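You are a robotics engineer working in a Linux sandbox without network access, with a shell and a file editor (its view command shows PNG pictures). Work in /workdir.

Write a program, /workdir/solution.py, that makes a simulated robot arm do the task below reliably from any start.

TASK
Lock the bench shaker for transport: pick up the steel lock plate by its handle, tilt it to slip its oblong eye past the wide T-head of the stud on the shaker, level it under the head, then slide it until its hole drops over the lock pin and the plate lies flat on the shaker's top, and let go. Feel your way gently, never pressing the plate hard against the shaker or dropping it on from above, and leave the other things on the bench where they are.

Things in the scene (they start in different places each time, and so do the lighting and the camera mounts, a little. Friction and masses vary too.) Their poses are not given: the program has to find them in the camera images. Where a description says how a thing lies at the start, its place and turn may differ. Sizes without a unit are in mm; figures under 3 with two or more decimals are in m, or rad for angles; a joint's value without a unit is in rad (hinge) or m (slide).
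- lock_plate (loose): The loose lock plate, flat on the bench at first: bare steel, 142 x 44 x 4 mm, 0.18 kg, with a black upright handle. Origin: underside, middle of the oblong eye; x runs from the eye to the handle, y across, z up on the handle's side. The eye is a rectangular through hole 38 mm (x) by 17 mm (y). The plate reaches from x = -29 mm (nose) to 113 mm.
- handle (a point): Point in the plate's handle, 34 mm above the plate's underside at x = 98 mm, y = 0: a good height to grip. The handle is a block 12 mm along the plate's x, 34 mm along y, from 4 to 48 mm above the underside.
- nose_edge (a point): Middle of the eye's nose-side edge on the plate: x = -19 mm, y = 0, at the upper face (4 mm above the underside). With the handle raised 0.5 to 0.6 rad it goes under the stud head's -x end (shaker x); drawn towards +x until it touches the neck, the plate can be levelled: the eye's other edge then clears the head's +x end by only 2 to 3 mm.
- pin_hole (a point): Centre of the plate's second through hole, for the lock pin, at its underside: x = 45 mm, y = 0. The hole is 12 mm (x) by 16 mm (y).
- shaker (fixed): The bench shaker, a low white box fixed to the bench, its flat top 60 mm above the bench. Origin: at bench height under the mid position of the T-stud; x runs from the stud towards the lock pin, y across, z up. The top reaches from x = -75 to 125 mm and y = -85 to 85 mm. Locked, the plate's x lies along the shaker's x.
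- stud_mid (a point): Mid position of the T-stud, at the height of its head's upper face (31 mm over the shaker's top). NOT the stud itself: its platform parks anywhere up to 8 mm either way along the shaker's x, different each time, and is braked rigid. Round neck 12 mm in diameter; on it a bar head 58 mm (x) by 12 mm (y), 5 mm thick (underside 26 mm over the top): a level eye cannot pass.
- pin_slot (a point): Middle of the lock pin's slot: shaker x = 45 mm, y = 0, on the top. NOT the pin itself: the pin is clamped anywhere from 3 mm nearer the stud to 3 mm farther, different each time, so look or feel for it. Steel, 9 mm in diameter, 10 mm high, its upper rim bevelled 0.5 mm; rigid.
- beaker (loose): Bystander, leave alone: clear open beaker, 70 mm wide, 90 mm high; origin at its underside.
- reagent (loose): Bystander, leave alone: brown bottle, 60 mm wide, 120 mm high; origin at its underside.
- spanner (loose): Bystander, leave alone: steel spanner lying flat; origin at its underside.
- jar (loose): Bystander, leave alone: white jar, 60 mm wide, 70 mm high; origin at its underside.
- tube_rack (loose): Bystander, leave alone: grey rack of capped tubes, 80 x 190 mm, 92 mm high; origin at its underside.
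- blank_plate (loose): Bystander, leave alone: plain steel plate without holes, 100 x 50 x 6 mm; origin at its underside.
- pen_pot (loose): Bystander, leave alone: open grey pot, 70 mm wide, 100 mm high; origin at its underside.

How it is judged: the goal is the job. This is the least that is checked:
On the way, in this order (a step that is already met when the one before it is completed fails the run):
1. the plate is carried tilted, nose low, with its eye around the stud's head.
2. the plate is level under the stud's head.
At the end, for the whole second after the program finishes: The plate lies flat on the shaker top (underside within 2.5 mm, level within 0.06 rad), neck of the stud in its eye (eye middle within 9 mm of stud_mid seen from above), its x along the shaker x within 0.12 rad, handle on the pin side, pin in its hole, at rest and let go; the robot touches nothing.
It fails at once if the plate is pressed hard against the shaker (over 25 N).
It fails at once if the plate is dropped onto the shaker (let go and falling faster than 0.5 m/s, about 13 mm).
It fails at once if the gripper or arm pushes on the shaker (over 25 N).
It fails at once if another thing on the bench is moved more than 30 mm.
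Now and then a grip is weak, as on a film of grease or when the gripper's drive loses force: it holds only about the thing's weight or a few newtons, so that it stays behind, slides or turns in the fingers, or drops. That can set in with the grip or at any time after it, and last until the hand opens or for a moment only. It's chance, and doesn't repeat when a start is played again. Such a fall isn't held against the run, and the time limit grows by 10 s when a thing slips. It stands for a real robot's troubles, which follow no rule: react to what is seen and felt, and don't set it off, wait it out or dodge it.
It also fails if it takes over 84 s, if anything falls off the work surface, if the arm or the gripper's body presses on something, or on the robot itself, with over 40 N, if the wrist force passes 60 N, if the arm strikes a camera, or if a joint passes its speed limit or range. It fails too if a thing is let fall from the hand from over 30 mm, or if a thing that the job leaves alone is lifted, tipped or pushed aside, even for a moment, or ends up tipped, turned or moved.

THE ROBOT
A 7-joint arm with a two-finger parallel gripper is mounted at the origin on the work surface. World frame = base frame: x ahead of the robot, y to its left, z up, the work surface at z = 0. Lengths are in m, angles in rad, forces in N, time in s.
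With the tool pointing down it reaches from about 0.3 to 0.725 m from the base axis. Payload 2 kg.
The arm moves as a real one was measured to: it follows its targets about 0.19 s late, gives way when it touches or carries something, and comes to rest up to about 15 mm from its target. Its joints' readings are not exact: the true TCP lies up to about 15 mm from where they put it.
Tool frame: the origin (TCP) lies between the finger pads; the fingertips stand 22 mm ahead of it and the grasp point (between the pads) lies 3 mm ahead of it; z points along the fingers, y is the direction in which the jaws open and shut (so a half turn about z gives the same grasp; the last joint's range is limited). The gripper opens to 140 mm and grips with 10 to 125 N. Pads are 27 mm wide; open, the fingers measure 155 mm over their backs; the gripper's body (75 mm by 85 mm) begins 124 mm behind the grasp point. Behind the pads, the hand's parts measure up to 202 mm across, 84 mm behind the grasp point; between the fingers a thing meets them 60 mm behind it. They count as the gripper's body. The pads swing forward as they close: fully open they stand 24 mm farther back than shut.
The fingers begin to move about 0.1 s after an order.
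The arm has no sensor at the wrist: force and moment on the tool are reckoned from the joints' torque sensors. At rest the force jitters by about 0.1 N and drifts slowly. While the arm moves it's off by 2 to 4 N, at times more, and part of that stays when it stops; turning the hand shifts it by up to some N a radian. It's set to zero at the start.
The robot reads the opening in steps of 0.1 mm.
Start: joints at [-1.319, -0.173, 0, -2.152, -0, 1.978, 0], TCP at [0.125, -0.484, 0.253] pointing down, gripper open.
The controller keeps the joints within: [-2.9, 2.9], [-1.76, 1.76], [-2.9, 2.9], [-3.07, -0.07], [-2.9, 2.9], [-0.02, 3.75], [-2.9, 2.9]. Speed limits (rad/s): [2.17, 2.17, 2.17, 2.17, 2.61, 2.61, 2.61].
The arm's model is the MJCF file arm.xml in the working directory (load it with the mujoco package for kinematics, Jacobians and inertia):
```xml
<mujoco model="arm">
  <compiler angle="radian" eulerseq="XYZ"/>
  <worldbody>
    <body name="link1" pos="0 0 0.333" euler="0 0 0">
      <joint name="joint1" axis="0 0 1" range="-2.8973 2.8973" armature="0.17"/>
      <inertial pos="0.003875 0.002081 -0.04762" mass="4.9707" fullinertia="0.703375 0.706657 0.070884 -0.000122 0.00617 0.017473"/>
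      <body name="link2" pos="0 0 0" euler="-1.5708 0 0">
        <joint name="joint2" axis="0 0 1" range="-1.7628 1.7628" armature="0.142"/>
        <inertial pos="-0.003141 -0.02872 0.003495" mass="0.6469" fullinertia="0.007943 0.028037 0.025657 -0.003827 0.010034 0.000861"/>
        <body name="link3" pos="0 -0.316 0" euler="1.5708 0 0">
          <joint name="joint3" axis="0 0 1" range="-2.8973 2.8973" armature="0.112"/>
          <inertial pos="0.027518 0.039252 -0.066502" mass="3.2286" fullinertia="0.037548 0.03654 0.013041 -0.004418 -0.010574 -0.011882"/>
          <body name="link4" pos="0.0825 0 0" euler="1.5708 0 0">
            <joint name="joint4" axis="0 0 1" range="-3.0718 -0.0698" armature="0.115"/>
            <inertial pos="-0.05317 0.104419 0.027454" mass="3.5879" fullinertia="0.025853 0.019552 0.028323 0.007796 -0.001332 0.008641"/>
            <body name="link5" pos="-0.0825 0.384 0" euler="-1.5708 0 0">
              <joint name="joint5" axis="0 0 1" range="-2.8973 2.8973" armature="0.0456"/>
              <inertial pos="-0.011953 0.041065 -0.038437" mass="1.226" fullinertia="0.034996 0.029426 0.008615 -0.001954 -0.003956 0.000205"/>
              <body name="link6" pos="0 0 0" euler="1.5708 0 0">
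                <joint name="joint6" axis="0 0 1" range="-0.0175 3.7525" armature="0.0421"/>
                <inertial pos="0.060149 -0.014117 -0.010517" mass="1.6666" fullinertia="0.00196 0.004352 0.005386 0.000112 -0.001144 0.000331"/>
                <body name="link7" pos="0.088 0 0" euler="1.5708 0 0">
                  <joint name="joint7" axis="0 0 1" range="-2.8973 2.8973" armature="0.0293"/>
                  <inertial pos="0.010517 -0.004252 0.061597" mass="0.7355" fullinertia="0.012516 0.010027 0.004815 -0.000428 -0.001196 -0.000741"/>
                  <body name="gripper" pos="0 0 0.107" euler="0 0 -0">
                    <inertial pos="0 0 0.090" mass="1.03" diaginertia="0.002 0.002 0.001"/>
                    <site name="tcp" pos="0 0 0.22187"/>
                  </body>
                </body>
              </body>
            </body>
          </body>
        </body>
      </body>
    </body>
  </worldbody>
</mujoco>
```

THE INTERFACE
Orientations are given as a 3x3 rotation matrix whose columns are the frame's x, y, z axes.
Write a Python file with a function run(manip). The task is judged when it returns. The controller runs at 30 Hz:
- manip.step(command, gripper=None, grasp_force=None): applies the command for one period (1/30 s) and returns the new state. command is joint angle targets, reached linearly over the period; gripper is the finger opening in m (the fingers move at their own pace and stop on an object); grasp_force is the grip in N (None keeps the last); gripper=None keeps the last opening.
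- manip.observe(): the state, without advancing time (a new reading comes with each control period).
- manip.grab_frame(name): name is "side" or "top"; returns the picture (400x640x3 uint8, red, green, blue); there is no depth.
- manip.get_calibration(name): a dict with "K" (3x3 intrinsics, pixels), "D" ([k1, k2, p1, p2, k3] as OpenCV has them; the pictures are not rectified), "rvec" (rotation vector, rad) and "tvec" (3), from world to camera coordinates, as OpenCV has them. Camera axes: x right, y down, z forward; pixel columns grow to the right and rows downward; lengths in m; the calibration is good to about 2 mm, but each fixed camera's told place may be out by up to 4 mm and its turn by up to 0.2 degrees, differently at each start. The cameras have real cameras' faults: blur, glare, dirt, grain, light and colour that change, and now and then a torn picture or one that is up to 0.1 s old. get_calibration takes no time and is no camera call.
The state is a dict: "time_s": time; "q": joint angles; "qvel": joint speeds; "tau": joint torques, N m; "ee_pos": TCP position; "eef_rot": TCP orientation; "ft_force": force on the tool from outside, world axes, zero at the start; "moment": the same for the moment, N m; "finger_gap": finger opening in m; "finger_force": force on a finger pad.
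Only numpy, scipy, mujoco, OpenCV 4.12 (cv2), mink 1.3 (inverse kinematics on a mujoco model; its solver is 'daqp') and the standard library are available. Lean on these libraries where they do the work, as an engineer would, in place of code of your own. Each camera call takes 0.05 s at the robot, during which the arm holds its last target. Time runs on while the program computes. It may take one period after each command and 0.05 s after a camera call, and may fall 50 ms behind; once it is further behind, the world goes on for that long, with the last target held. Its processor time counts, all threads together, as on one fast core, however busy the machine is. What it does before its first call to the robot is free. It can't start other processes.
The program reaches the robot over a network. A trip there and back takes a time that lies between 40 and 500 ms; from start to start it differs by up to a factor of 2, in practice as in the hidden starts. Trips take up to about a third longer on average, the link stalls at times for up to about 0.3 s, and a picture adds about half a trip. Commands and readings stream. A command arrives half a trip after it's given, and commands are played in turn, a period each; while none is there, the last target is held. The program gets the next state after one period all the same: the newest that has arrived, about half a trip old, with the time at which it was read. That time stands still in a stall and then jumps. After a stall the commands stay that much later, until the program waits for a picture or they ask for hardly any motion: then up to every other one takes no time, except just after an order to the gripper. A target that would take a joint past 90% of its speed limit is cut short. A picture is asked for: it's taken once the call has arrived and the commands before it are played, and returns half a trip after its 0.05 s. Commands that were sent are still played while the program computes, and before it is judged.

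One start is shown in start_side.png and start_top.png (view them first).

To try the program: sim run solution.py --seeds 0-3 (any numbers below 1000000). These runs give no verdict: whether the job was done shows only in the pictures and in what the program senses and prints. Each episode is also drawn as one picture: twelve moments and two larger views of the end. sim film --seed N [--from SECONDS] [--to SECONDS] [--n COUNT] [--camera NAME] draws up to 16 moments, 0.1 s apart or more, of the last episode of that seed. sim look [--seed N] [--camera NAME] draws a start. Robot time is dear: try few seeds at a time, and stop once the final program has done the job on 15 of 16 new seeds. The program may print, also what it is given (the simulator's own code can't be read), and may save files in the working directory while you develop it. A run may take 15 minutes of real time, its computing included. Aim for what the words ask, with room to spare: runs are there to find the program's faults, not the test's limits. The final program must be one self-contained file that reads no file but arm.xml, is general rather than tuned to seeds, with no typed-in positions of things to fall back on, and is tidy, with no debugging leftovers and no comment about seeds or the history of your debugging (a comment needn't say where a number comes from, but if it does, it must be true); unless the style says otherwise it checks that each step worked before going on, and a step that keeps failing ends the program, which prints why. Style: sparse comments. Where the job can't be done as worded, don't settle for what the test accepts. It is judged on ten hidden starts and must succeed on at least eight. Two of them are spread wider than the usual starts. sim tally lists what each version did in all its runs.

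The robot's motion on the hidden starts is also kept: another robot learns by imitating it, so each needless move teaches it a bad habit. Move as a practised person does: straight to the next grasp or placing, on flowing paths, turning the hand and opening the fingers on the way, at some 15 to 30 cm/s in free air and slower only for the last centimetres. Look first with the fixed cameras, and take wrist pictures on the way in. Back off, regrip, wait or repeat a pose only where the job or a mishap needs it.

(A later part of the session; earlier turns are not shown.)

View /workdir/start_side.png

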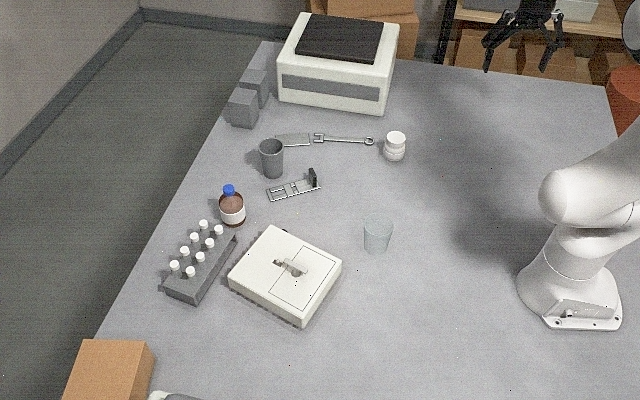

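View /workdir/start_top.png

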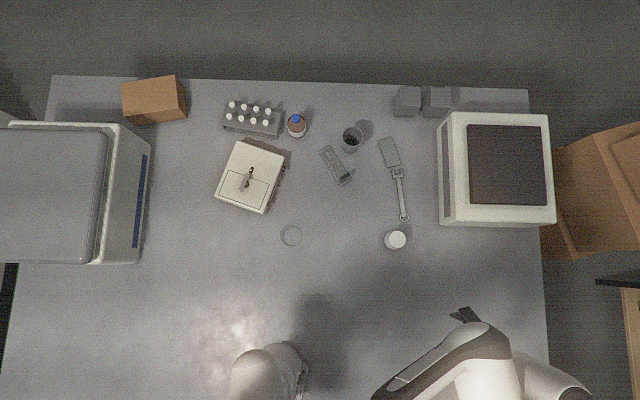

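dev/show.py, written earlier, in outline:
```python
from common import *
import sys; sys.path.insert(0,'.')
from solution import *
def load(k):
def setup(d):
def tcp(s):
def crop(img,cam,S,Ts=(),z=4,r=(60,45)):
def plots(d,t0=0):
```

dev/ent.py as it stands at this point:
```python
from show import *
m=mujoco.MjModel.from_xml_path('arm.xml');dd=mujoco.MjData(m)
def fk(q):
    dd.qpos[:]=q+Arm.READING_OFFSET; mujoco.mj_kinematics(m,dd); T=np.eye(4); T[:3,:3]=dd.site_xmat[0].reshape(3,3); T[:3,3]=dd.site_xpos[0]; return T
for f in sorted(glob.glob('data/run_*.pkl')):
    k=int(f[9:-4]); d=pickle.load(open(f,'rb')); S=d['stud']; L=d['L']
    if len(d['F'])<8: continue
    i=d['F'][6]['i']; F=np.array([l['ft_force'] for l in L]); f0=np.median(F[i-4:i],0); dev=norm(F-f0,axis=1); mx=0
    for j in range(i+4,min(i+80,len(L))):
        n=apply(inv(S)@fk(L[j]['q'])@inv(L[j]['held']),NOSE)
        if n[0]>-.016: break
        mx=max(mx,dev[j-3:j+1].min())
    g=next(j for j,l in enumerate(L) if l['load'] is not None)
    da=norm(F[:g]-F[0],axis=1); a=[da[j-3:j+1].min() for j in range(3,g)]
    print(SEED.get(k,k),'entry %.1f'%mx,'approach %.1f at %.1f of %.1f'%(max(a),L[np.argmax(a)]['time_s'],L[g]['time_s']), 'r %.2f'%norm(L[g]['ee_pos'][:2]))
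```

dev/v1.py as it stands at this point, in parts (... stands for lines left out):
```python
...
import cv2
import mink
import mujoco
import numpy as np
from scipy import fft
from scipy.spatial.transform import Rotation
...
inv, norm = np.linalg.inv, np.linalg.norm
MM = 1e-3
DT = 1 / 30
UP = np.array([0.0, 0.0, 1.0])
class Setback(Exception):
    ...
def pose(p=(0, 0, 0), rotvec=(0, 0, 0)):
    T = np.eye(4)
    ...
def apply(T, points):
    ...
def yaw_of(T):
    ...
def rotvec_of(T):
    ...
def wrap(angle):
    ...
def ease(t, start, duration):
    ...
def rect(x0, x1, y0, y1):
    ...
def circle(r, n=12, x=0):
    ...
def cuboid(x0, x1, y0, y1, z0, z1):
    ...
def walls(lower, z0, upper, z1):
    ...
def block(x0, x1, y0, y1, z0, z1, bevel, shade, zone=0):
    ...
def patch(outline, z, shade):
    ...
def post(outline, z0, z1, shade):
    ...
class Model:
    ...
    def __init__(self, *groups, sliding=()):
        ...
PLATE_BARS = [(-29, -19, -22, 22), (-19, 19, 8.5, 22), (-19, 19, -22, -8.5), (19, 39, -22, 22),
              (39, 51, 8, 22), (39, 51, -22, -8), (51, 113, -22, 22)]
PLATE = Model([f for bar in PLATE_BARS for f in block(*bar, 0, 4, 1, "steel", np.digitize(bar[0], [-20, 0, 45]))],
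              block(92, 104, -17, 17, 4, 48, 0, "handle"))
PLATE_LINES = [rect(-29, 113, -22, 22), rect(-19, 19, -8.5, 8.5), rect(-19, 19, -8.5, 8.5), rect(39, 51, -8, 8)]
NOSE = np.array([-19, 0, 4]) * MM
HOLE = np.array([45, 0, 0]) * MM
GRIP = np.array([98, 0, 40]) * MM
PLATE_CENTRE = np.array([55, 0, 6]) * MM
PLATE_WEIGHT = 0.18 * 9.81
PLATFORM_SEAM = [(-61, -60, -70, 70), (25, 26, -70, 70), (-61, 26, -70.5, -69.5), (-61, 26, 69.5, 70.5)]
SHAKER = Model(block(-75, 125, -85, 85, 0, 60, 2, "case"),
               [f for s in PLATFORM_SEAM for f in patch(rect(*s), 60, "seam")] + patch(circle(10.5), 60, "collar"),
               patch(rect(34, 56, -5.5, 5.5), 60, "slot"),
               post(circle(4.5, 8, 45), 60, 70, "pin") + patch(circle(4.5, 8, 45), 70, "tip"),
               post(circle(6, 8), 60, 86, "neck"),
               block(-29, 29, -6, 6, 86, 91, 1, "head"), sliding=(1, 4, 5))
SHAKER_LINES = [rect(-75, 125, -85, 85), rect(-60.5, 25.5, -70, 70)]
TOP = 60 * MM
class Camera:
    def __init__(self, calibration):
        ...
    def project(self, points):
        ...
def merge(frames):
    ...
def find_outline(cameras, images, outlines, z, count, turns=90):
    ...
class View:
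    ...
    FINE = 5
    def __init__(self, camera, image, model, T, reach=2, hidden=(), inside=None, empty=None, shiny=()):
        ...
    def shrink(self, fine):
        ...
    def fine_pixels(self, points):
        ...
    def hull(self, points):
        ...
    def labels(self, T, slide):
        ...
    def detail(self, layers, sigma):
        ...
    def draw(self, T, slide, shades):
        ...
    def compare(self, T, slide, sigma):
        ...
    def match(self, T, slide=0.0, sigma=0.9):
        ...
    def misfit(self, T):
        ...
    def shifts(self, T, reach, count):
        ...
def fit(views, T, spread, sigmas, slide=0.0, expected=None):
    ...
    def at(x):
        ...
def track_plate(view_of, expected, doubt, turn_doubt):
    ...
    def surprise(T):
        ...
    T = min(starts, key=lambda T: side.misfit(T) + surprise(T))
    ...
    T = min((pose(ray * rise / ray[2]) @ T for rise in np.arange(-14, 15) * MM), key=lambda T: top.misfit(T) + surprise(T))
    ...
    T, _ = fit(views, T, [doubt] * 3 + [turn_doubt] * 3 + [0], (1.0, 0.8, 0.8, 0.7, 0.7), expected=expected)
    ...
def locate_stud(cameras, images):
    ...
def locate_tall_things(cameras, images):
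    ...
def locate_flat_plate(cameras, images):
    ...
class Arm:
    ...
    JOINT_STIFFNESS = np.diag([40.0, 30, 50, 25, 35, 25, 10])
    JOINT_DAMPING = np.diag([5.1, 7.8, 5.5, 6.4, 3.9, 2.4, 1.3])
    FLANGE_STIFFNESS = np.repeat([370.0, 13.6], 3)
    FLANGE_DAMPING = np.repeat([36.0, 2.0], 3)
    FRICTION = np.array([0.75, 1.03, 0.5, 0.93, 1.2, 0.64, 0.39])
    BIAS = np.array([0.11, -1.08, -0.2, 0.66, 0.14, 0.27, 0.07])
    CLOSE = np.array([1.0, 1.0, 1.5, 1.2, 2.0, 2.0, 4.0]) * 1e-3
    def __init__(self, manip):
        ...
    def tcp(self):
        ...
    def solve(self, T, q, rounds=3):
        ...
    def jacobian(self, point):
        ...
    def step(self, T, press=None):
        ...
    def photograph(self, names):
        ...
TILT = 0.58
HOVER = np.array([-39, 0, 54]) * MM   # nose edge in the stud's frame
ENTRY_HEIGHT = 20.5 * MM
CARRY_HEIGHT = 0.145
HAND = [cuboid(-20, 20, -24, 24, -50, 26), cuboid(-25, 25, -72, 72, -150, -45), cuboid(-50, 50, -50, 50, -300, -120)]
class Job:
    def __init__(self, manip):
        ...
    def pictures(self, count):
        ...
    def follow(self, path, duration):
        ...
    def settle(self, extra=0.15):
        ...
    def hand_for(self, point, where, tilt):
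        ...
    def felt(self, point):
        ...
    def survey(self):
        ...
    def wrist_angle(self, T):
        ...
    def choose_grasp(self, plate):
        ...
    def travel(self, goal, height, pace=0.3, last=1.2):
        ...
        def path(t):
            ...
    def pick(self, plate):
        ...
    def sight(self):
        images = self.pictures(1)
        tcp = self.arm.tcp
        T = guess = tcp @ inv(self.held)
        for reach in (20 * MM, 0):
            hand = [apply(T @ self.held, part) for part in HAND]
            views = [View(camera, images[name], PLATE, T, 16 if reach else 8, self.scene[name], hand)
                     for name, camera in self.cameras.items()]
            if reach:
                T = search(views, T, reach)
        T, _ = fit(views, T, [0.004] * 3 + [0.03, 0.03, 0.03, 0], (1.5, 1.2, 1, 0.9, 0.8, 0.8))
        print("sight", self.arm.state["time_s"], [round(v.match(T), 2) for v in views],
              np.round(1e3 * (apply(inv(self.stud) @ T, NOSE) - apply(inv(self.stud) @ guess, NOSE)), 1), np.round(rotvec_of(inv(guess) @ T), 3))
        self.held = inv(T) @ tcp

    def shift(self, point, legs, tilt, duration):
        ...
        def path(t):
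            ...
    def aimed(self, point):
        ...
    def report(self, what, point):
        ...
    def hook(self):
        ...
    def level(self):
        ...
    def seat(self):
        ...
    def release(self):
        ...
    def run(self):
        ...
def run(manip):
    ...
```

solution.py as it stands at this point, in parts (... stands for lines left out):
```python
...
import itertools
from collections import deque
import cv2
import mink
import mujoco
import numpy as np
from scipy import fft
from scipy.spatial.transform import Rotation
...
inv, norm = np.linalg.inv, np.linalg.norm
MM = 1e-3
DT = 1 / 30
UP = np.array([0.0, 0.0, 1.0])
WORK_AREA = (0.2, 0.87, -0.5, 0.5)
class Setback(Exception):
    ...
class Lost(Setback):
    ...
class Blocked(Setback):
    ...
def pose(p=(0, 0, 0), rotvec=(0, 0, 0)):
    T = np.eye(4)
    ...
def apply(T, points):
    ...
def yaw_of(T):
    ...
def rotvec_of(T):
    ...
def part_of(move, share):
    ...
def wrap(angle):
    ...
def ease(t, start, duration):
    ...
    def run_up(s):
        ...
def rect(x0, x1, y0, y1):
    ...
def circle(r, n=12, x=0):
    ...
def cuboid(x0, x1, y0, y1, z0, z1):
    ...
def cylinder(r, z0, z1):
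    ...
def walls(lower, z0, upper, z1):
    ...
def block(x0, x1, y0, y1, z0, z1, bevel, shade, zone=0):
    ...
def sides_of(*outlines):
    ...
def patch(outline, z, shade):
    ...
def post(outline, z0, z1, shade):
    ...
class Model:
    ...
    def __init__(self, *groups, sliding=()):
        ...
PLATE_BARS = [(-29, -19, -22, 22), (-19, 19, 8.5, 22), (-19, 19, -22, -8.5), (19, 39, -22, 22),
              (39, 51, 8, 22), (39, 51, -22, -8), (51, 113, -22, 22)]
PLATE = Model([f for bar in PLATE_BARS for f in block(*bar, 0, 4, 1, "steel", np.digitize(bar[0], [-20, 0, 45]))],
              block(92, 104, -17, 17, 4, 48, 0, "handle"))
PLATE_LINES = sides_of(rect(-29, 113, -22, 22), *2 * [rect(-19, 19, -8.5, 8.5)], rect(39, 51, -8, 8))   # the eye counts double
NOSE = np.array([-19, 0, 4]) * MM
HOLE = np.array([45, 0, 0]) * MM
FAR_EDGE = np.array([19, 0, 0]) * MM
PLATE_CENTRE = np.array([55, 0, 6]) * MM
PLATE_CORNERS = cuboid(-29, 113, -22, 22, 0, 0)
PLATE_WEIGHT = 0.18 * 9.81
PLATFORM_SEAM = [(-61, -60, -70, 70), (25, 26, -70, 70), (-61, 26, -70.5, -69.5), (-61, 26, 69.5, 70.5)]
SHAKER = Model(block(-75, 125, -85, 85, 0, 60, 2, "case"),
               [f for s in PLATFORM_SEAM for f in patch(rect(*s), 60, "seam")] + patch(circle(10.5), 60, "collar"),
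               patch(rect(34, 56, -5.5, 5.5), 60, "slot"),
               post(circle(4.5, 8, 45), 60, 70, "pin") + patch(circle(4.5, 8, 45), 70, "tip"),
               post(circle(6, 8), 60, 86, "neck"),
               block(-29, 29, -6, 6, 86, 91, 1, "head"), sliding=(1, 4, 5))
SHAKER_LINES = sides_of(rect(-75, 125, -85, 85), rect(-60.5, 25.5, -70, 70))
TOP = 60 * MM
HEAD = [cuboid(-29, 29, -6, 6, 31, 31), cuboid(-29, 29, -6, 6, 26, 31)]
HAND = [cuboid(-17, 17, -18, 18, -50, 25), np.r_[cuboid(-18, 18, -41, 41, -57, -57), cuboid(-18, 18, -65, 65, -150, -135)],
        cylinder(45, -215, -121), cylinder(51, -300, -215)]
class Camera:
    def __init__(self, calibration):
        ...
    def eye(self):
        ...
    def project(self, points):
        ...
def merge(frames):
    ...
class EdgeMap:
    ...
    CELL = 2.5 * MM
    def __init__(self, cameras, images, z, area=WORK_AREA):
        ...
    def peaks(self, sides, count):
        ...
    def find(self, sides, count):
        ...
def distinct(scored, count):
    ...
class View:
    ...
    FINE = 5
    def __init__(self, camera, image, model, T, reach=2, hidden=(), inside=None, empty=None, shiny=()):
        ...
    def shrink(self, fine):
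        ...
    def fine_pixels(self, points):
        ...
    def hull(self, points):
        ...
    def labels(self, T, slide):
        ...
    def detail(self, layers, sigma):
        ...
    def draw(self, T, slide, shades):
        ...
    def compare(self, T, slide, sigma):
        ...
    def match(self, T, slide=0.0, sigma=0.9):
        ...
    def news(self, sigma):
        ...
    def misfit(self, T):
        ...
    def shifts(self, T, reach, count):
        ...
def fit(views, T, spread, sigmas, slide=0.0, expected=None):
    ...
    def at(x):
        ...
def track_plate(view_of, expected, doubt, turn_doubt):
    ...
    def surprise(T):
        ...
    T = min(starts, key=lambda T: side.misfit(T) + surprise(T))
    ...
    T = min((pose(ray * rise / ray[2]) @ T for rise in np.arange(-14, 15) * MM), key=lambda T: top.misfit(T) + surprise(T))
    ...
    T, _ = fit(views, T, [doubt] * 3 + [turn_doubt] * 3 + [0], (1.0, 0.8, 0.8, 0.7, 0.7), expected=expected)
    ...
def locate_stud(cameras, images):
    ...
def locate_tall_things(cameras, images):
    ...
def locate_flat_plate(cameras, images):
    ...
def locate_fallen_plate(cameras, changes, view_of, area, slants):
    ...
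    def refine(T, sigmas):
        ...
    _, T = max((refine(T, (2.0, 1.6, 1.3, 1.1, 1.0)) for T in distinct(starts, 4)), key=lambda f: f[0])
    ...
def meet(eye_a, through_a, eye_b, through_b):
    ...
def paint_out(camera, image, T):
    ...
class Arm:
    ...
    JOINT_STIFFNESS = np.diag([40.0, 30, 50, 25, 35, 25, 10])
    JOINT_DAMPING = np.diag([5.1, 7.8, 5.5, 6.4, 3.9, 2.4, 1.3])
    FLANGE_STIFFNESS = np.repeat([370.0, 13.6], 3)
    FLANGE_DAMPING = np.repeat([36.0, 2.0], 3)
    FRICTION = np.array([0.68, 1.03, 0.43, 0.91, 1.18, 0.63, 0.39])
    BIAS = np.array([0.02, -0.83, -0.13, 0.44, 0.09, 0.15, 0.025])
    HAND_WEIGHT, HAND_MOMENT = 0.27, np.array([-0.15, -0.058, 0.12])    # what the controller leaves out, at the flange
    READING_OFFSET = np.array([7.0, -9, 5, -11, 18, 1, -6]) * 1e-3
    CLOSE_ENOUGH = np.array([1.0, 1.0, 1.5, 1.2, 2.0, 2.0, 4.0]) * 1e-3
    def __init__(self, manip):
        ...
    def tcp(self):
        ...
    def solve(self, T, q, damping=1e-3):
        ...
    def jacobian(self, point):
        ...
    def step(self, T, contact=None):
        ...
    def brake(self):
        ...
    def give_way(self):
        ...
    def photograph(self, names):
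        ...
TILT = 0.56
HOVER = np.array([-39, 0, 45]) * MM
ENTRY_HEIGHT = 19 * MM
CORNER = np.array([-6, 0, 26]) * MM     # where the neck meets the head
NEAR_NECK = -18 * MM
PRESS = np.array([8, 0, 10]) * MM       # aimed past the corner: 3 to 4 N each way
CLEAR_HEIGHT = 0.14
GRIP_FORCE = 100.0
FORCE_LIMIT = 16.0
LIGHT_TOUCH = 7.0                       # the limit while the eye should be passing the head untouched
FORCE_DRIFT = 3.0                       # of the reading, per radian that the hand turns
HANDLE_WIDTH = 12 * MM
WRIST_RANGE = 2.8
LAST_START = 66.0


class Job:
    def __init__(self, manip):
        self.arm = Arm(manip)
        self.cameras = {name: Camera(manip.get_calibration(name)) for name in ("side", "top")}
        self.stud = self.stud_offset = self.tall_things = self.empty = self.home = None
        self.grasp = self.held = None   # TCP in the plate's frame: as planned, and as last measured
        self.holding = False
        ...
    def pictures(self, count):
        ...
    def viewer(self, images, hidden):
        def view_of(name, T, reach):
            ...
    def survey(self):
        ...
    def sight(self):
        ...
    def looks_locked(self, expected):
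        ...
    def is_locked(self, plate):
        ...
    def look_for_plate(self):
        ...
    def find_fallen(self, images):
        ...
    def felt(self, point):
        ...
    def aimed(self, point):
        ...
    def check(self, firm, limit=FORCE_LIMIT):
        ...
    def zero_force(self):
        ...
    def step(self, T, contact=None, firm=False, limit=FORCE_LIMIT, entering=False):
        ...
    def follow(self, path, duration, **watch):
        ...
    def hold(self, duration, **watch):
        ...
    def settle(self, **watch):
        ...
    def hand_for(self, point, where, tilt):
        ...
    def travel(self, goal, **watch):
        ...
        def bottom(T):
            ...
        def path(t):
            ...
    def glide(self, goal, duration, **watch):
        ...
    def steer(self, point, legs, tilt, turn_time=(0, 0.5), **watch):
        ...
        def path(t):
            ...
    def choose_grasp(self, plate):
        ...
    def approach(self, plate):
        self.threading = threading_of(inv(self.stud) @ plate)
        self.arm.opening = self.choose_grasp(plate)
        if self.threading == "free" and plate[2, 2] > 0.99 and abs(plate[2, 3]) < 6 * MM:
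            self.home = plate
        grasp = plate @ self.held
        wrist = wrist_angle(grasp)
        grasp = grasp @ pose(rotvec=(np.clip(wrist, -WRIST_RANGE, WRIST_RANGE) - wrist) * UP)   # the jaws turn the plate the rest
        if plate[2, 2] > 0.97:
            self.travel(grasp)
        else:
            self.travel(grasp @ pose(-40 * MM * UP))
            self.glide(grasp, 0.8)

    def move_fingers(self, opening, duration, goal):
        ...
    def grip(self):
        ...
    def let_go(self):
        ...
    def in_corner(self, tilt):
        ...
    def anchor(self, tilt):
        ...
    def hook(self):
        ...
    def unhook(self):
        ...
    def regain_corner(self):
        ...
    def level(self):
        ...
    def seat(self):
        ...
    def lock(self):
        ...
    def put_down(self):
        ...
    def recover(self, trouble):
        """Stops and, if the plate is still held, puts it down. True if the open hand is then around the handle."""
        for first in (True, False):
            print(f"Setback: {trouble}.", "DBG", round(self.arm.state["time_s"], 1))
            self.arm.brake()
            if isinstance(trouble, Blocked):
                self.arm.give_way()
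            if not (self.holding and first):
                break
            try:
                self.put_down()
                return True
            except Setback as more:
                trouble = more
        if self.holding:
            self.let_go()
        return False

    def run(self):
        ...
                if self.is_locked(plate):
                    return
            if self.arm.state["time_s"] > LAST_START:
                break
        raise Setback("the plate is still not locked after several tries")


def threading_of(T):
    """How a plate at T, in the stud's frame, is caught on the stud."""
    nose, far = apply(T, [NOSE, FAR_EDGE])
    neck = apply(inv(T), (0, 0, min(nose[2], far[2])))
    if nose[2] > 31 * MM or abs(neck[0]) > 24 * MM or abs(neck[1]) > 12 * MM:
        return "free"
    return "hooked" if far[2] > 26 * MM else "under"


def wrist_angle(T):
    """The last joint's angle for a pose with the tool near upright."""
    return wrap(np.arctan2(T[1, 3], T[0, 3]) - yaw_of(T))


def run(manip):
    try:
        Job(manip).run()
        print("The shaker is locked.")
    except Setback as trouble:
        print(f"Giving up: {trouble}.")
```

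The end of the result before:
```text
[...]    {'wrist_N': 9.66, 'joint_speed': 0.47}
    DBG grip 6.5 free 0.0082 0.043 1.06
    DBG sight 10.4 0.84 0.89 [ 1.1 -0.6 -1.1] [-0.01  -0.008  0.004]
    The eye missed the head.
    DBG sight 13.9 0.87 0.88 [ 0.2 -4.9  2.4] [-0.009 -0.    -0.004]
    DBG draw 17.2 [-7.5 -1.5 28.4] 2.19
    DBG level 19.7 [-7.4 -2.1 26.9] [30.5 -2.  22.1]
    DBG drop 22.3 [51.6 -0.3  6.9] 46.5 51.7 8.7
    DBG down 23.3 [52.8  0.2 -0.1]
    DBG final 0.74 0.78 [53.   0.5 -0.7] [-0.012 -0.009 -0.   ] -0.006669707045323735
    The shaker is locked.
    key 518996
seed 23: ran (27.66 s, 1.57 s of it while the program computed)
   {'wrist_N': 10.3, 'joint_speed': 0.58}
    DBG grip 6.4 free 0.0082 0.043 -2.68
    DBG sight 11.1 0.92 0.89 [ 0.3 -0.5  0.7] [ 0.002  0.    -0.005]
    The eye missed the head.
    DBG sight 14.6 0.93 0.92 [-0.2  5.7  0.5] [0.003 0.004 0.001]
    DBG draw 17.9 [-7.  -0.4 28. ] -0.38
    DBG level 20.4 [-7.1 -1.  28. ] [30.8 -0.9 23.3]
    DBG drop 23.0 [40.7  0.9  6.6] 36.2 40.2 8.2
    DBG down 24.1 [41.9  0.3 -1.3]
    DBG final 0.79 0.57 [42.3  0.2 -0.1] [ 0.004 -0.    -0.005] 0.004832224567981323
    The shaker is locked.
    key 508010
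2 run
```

```bash
cd /workdir && cp solution.py dev/solution_dbg.py && python - <<'E'
import re
s=open('solution.py').read()
s=s.replace(', "DBG", round(self.arm.state["time_s"], 1))',')')
s=''.join(l for l in s.splitlines(True) if 'DBG' not in l)
a=s.index('def threading_of'); b=s.index('def run(manip)')
helpers=s[a:b]; s=s[:a]+s[b:]
s=s.replace('class Job:',helpers+'class Job:')
open('solution.py','w').write(s)
names=re.findall(r'^\s*def (\w+)',s,re.M)+re.findall(r'\b([A-Z][A-Z_]{2,})\b',s)+re.findall(r'self\.(\w+)',s)
print([n for n in set(names) if len(re.findall(r'\b'+n+r'\b',s))<2])
for i,l in enumerate(s.splitlines(),1):
    if len(l)>120: print(i,len(l),l)
E
python - <<'E'
import sys; sys.path.insert(0,'dev')
from show import *
R=[]
for f in sorted(glob.glob('data/run_*.pkl')):
    d=pickle.load(open(f,'rb')); L=d['L']; g=next(l for l in L if l['load'] is not None); P=g['ref']@inv(g['held'])
    R.append(np.r_[P[:2,3],apply(P,[.098,0,0])[:2],d['stud'][:2,3],yaw_of(d['stud'])])
R=np.array(R); print(R.min(0),R.max(0))
for c in d['cal']:
    cam=Camera(d['cal'][c]); print(c,cam.project(np.array([[x,y,0] for x in(.2,.87) for y in(-.5,.5)])).round())
E
```

```text
['INTER_AREA', 'INPAINT_TELEA', 'BORDER_REPLICATE', 'LUT']
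132 127 PLATE_LINES = sides_of(rect(-29, 113, -22, 22), *2 * [rect(-19, 19, -8.5, 8.5)], rect(39, 51, -8, 8))   # the eye counts double
151 123 HAND = [cuboid(-17, 17, -18, 18, -50, 25), np.r_[cuboid(-18, 18, -41, 41, -57, -57), cuboid(-18, 18, -65, 65, -150, -135)],
381 123     T = min((pose(ray * rise / ray[2]) @ T for rise in np.arange(-14, 15) * MM), key=lambda T: top.misfit(T) + surprise(T))
394 122         T, _ = fit([View(camera, images[name], SHAKER, rough, 5)], rough, [0.01, 0.01, 0, 0, 0, 0.05, 0], (2.5, 1.8, 1.4))
536 124         torque += damping @ speed + self.BIAS + np.r_[self.HAND_WEIGHT * UP, np.cross(T[:3, :3] @ self.HAND_MOMENT, UP)] @ J
552 123         self.state = self.manip.step(np.clip(command, *(self.model.jnt_range + (-0.04, 0.04)).T), self.opening, GRIP_FORCE)
664 123         view_of = self.viewer(self.pictures(1), [apply(self.arm.tcp, part) for part in HAND] + [apply(self.stud, HEAD[1])])
818 130         grasp = grasp @ pose(rotvec=(np.clip(wrist, -WRIST_RANGE, WRIST_RANGE) - wrist) * UP)   # the jaws turn the plate the rest
907 125             self.steer(NOSE, [((x, 0, max(z, 22 * MM)), 0, 0.8), ((x, 0, aim[2]), 1.0, 1.2), (aim, 1.5, 1.4)], 0, (0.3, 1.2))
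[ 0.412 -0.357  0.363 -0.367  0.505  0.107 -0.387] [ 0.7   -0.045  0.686 -0.057  0.566  0.187  0.311]
side [[460. 118.]
 [452. 494.]
 [251.  92.]
 [102. 412.]]
top [[443. 296.]
 [129. 322.]
 [415. 102.]
 [134. 124.]]
```

```bash
cd /workdir && python - <<'E'
s=open('solution.py').read()
def rep(a,b):
    global s
    assert s.count(a)==1,a
    s=s.replace(a,b)
rep('''PLATE_LINES = sides_of(rect(-29, 113, -22, 22), *2 * [rect(-19, 19, -8.5, 8.5)], rect(39, 51, -8, 8))   # the eye counts double''',
'''EYE = rect(-19, 19, -8.5, 8.5)
PLATE_LINES = sides_of(rect(-29, 113, -22, 22), EYE, EYE, rect(39, 51, -8, 8))   # the eye counts double''')
rep('''HAND = [cuboid(-17, 17, -18, 18, -50, 25), np.r_[''','''HAND = [cuboid(-17, 17, -18, 18, -50, 25),
        np.r_[''')
rep('''    T = min((pose(ray * rise / ray[2]) @ T for rise in np.arange(-14, 15) * MM), key=lambda T: top.misfit(T) + surprise(T))
''','''    along_ray = [pose(ray * rise / ray[2]) @ T for rise in np.arange(-14, 15) * MM]
    T = min(along_ray, key=lambda T: top.misfit(T) + surprise(T))
''')
rep('''        T, _ = fit([View(camera, images[name], SHAKER, rough, 5)], rough, [0.01''','''        view = View(camera, images[name], SHAKER, rough, 5)
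        T, _ = fit([view], rough, [0.01''')
rep('''        torque += damping @ speed + self.BIAS + np.r_[self.HAND''','''        torque += damping @ speed + self.BIAS
        torque += np.r_[self.HAND''')
rep('''        self.state = self.manip.step(np.clip(command, *(self.model.jnt_range + (-0.04, 0.04)).T), self.opening, GRIP_FORCE)
''','''        command = np.clip(command, *(self.model.jnt_range + (-0.04, 0.04)).T)
        self.state = self.manip.step(command, self.opening, GRIP_FORCE)
''')
rep('''        view_of = self.viewer(self.pictures(1), [apply(self.arm.tcp, part) for part in HAND] + [apply(self.stud, HEAD[1])])
        T, (side, top) = track_plate(view_of, expected, 2 * MM, 0.02)
''','''        images = self.pictures(1)
        hidden = [apply(self.arm.tcp, part) for part in HAND] + [apply(self.stud, HEAD[1])]
        T, (side, _) = track_plate(self.viewer(images, hidden), expected, 2 * MM, 0.02)
''')
rep('''        wrist = wrist_angle(grasp)
        grasp = grasp @ pose(rotvec=(np.clip(wrist, -WRIST_RANGE, WRIST_RANGE) - wrist) * UP)   # the jaws turn the plate the rest
''','''        wrist = wrist_angle(grasp)
        excess = wrist - np.clip(wrist, -WRIST_RANGE, WRIST_RANGE)   # the closing jaws turn the plate by this much
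        grasp = grasp @ pose(rotvec=-excess * UP)
''')
rep('''            self.steer(NOSE, [((x, 0, max(z, 22 * MM)), 0, 0.8), ((x, 0, aim[2]), 1.0, 1.2), (aim, 1.5, 1.4)], 0, (0.3, 1.2))
''','''            legs = [((x, 0, max(z, 22 * MM)), 0, 0.8), ((x, 0, aim[2]), 1.0, 1.2), (aim, 1.5, 1.4)]
            self.steer(NOSE, legs, 0, (0.3, 1.2))
''')
open('solution.py','w').write(s)
E
sim run solution.py --seeds 100-103
```

```text
seed 100: ran (31.82 s, 1.79 s of it while the program computed)
  peaks (forces smoothed over 0.04 s; joint_speed as a share of its limit): {'wrist_N': 7.69, 'joint_speed': 0.52}
  printed:
    Setback: the grip has weakened.
    Setback: the plate is not between the fingers.
    The shaker is locked.
seed 101: ran (23.63 s, 1.15 s of it while the program computed)
  peaks (forces smoothed over 0.04 s; joint_speed as a share of its limit): {'wrist_N': 7.81, 'joint_speed': 0.47}
  printed:
    The shaker is locked.
seed 102: ran (34.37 s, 1.83 s of it while the program computed)
  peaks (forces smoothed over 0.04 s; joint_speed as a share of its limit): {'wrist_N': 10.15, 'joint_speed': 0.37}
  printed:
    Setback: the grip has weakened.
    Setback: the plate is not between the fingers.
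    The shaker is locked.
seed 103: ran (26.37 s, 1.52 s of it while the program computed)
  peaks (forces smoothed over 0.04 s; joint_speed as a share of its limit): {'wrist_N': 8.51, 'joint_speed': 0.48}
  printed:
    The shaker is locked.
seed 100 drawn, picture: /workdir/pics/film_77_100.png
seed 101 drawn, picture: /workdir/pics/film_77_101.png
seed 102 drawn, picture: /workdir/pics/film_77_102.png
seed 103 drawn, picture: /workdir/pics/film_77_103.png
4 run
```

View /workdir/pics/film_77_100.png

View /workdir/pics/film_77_102.png

View /workdir/pics/film_77_101.png

View /workdir/pics/film_77_103.png

```bash
cd /workdir && sim tally | tail -3
```

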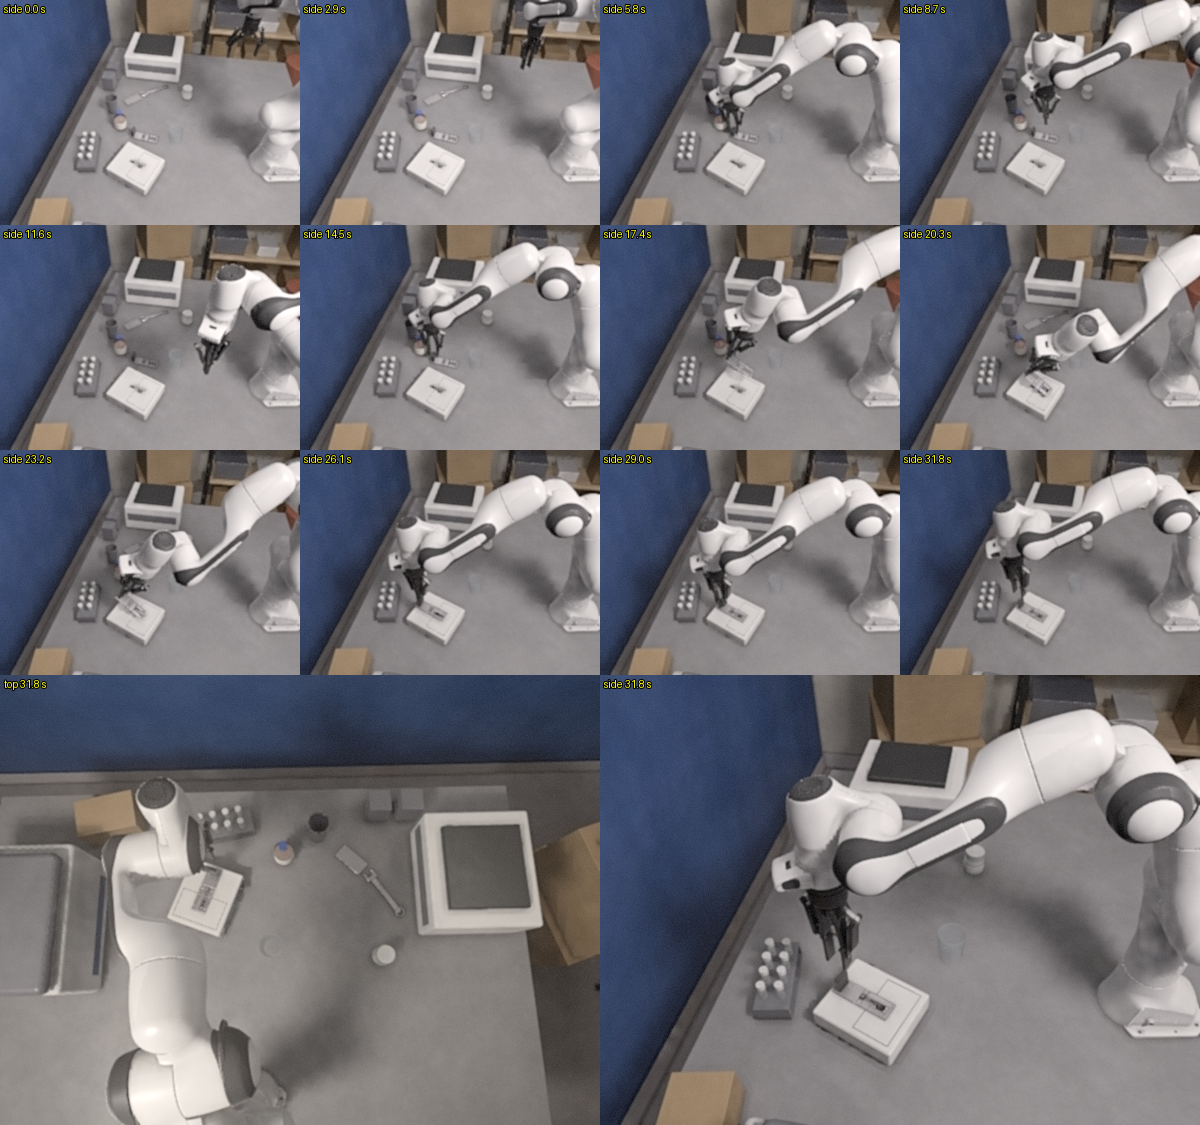

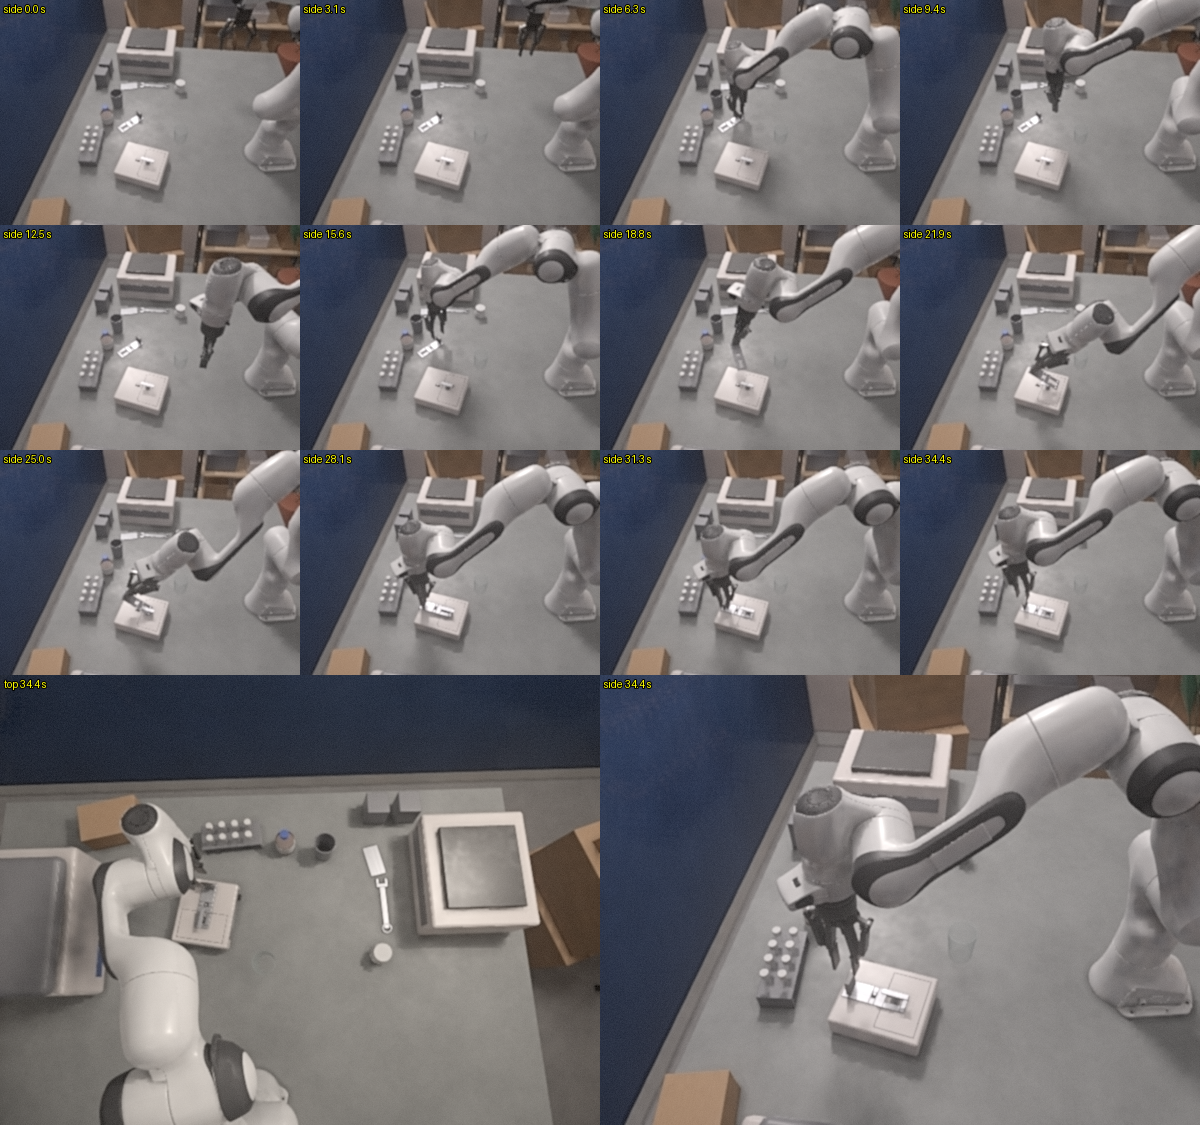

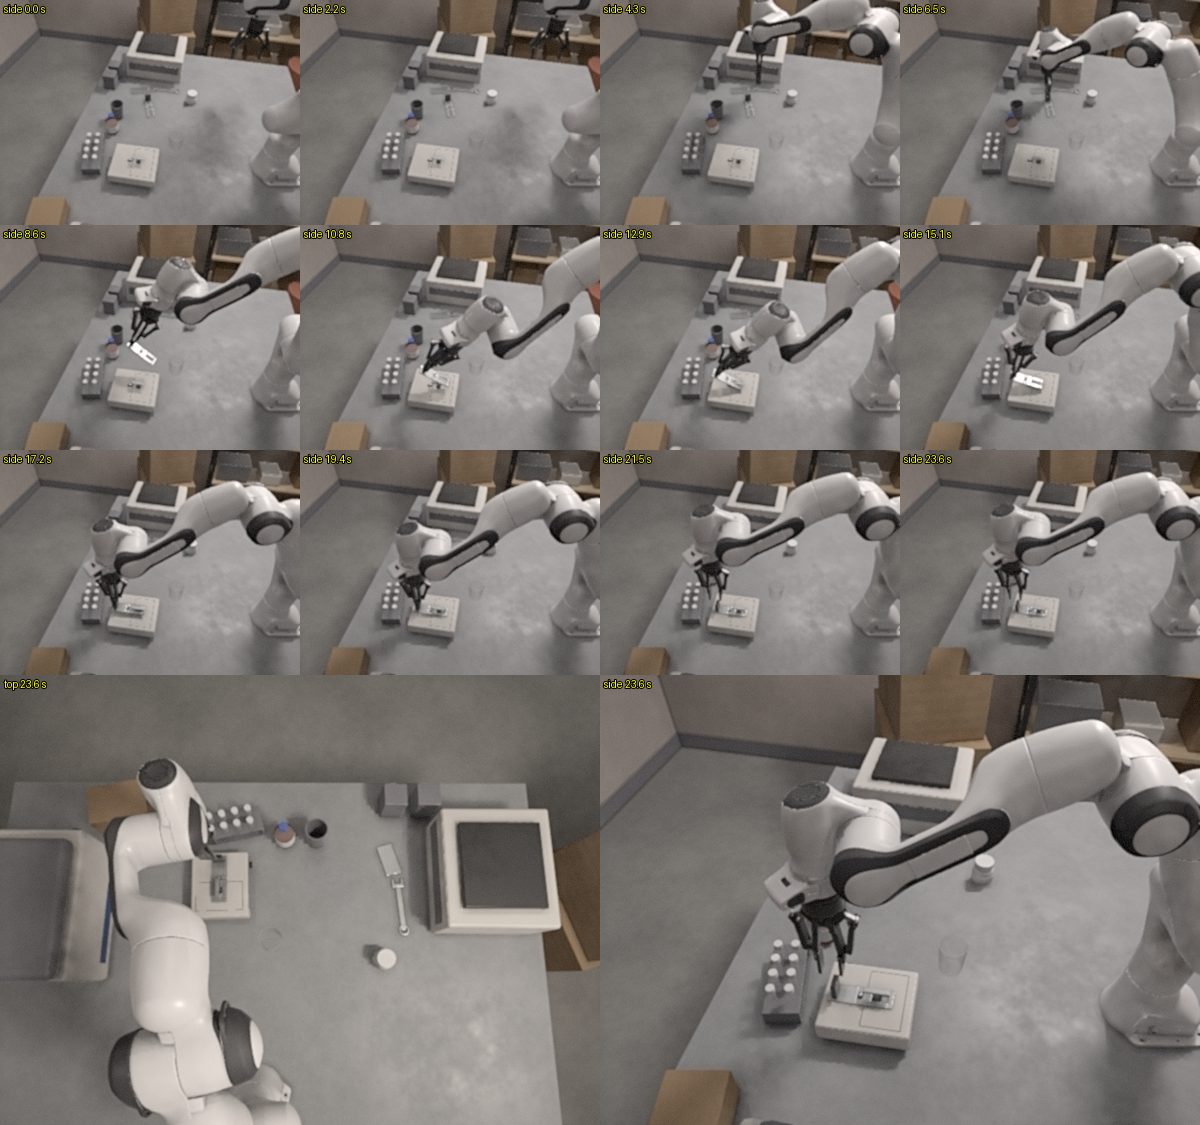

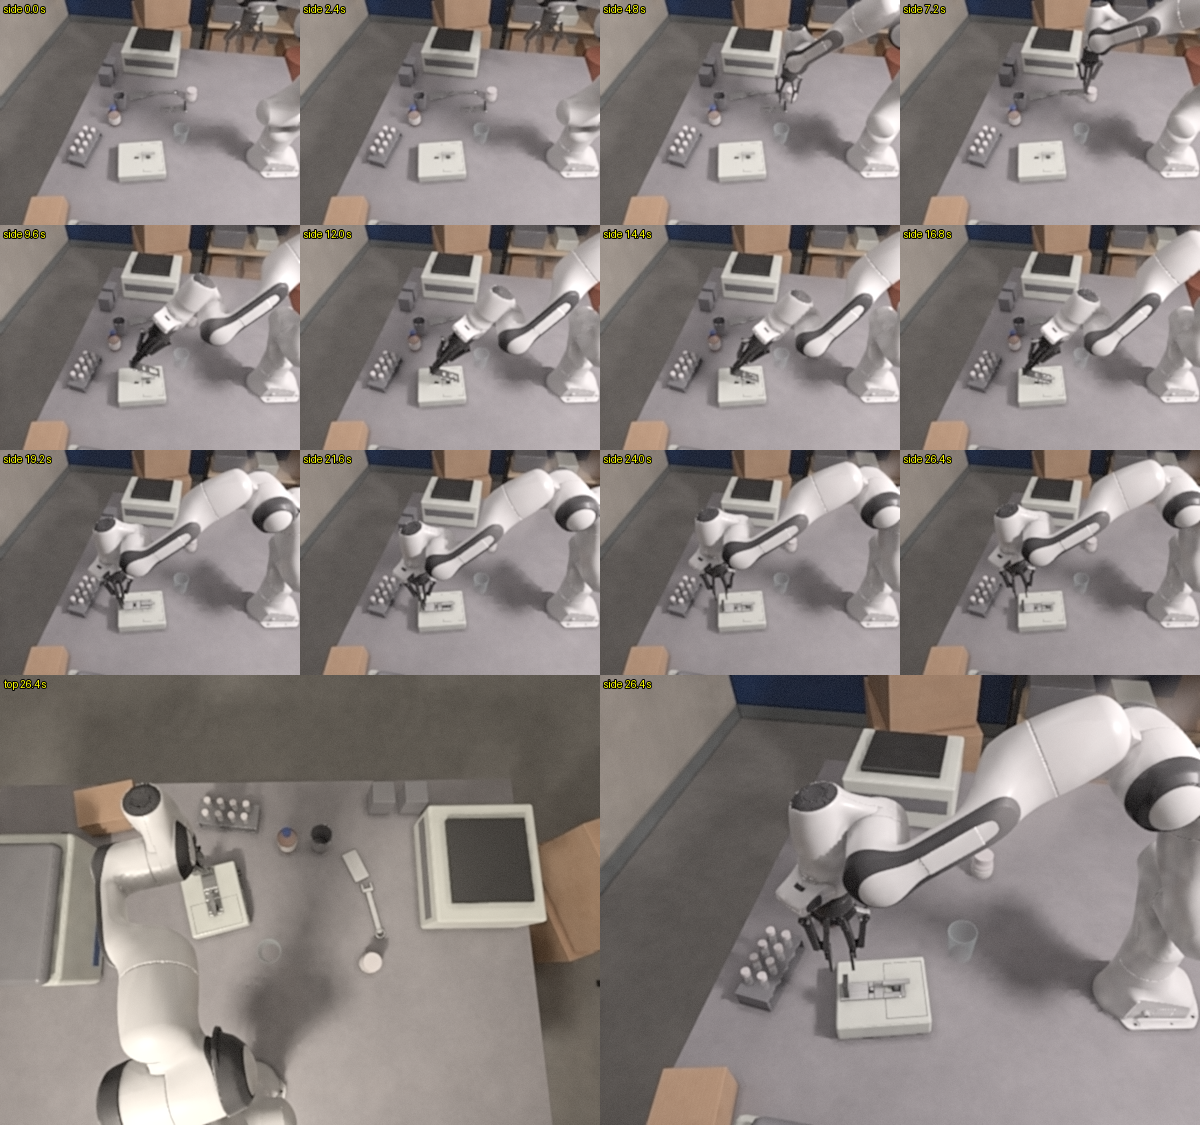

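```text
version 10, dev/logged.py: 4 runs, on seeds 20-23; peak wrist force 21 N, highest fall 0 mm, largest shift of a thing to be left alone 0 mm
version 11, dev/logged.py: 2 runs, on seeds 20,23; peak wrist force 10 N, highest fall 0 mm, largest shift of a thing to be left alone 0 mm
version 12, solution.py as it stands: 4 runs, on seeds 100-103; peak wrist force 10 N, highest fall 0 mm, largest shift of a thing to be left alone 0 mm
```

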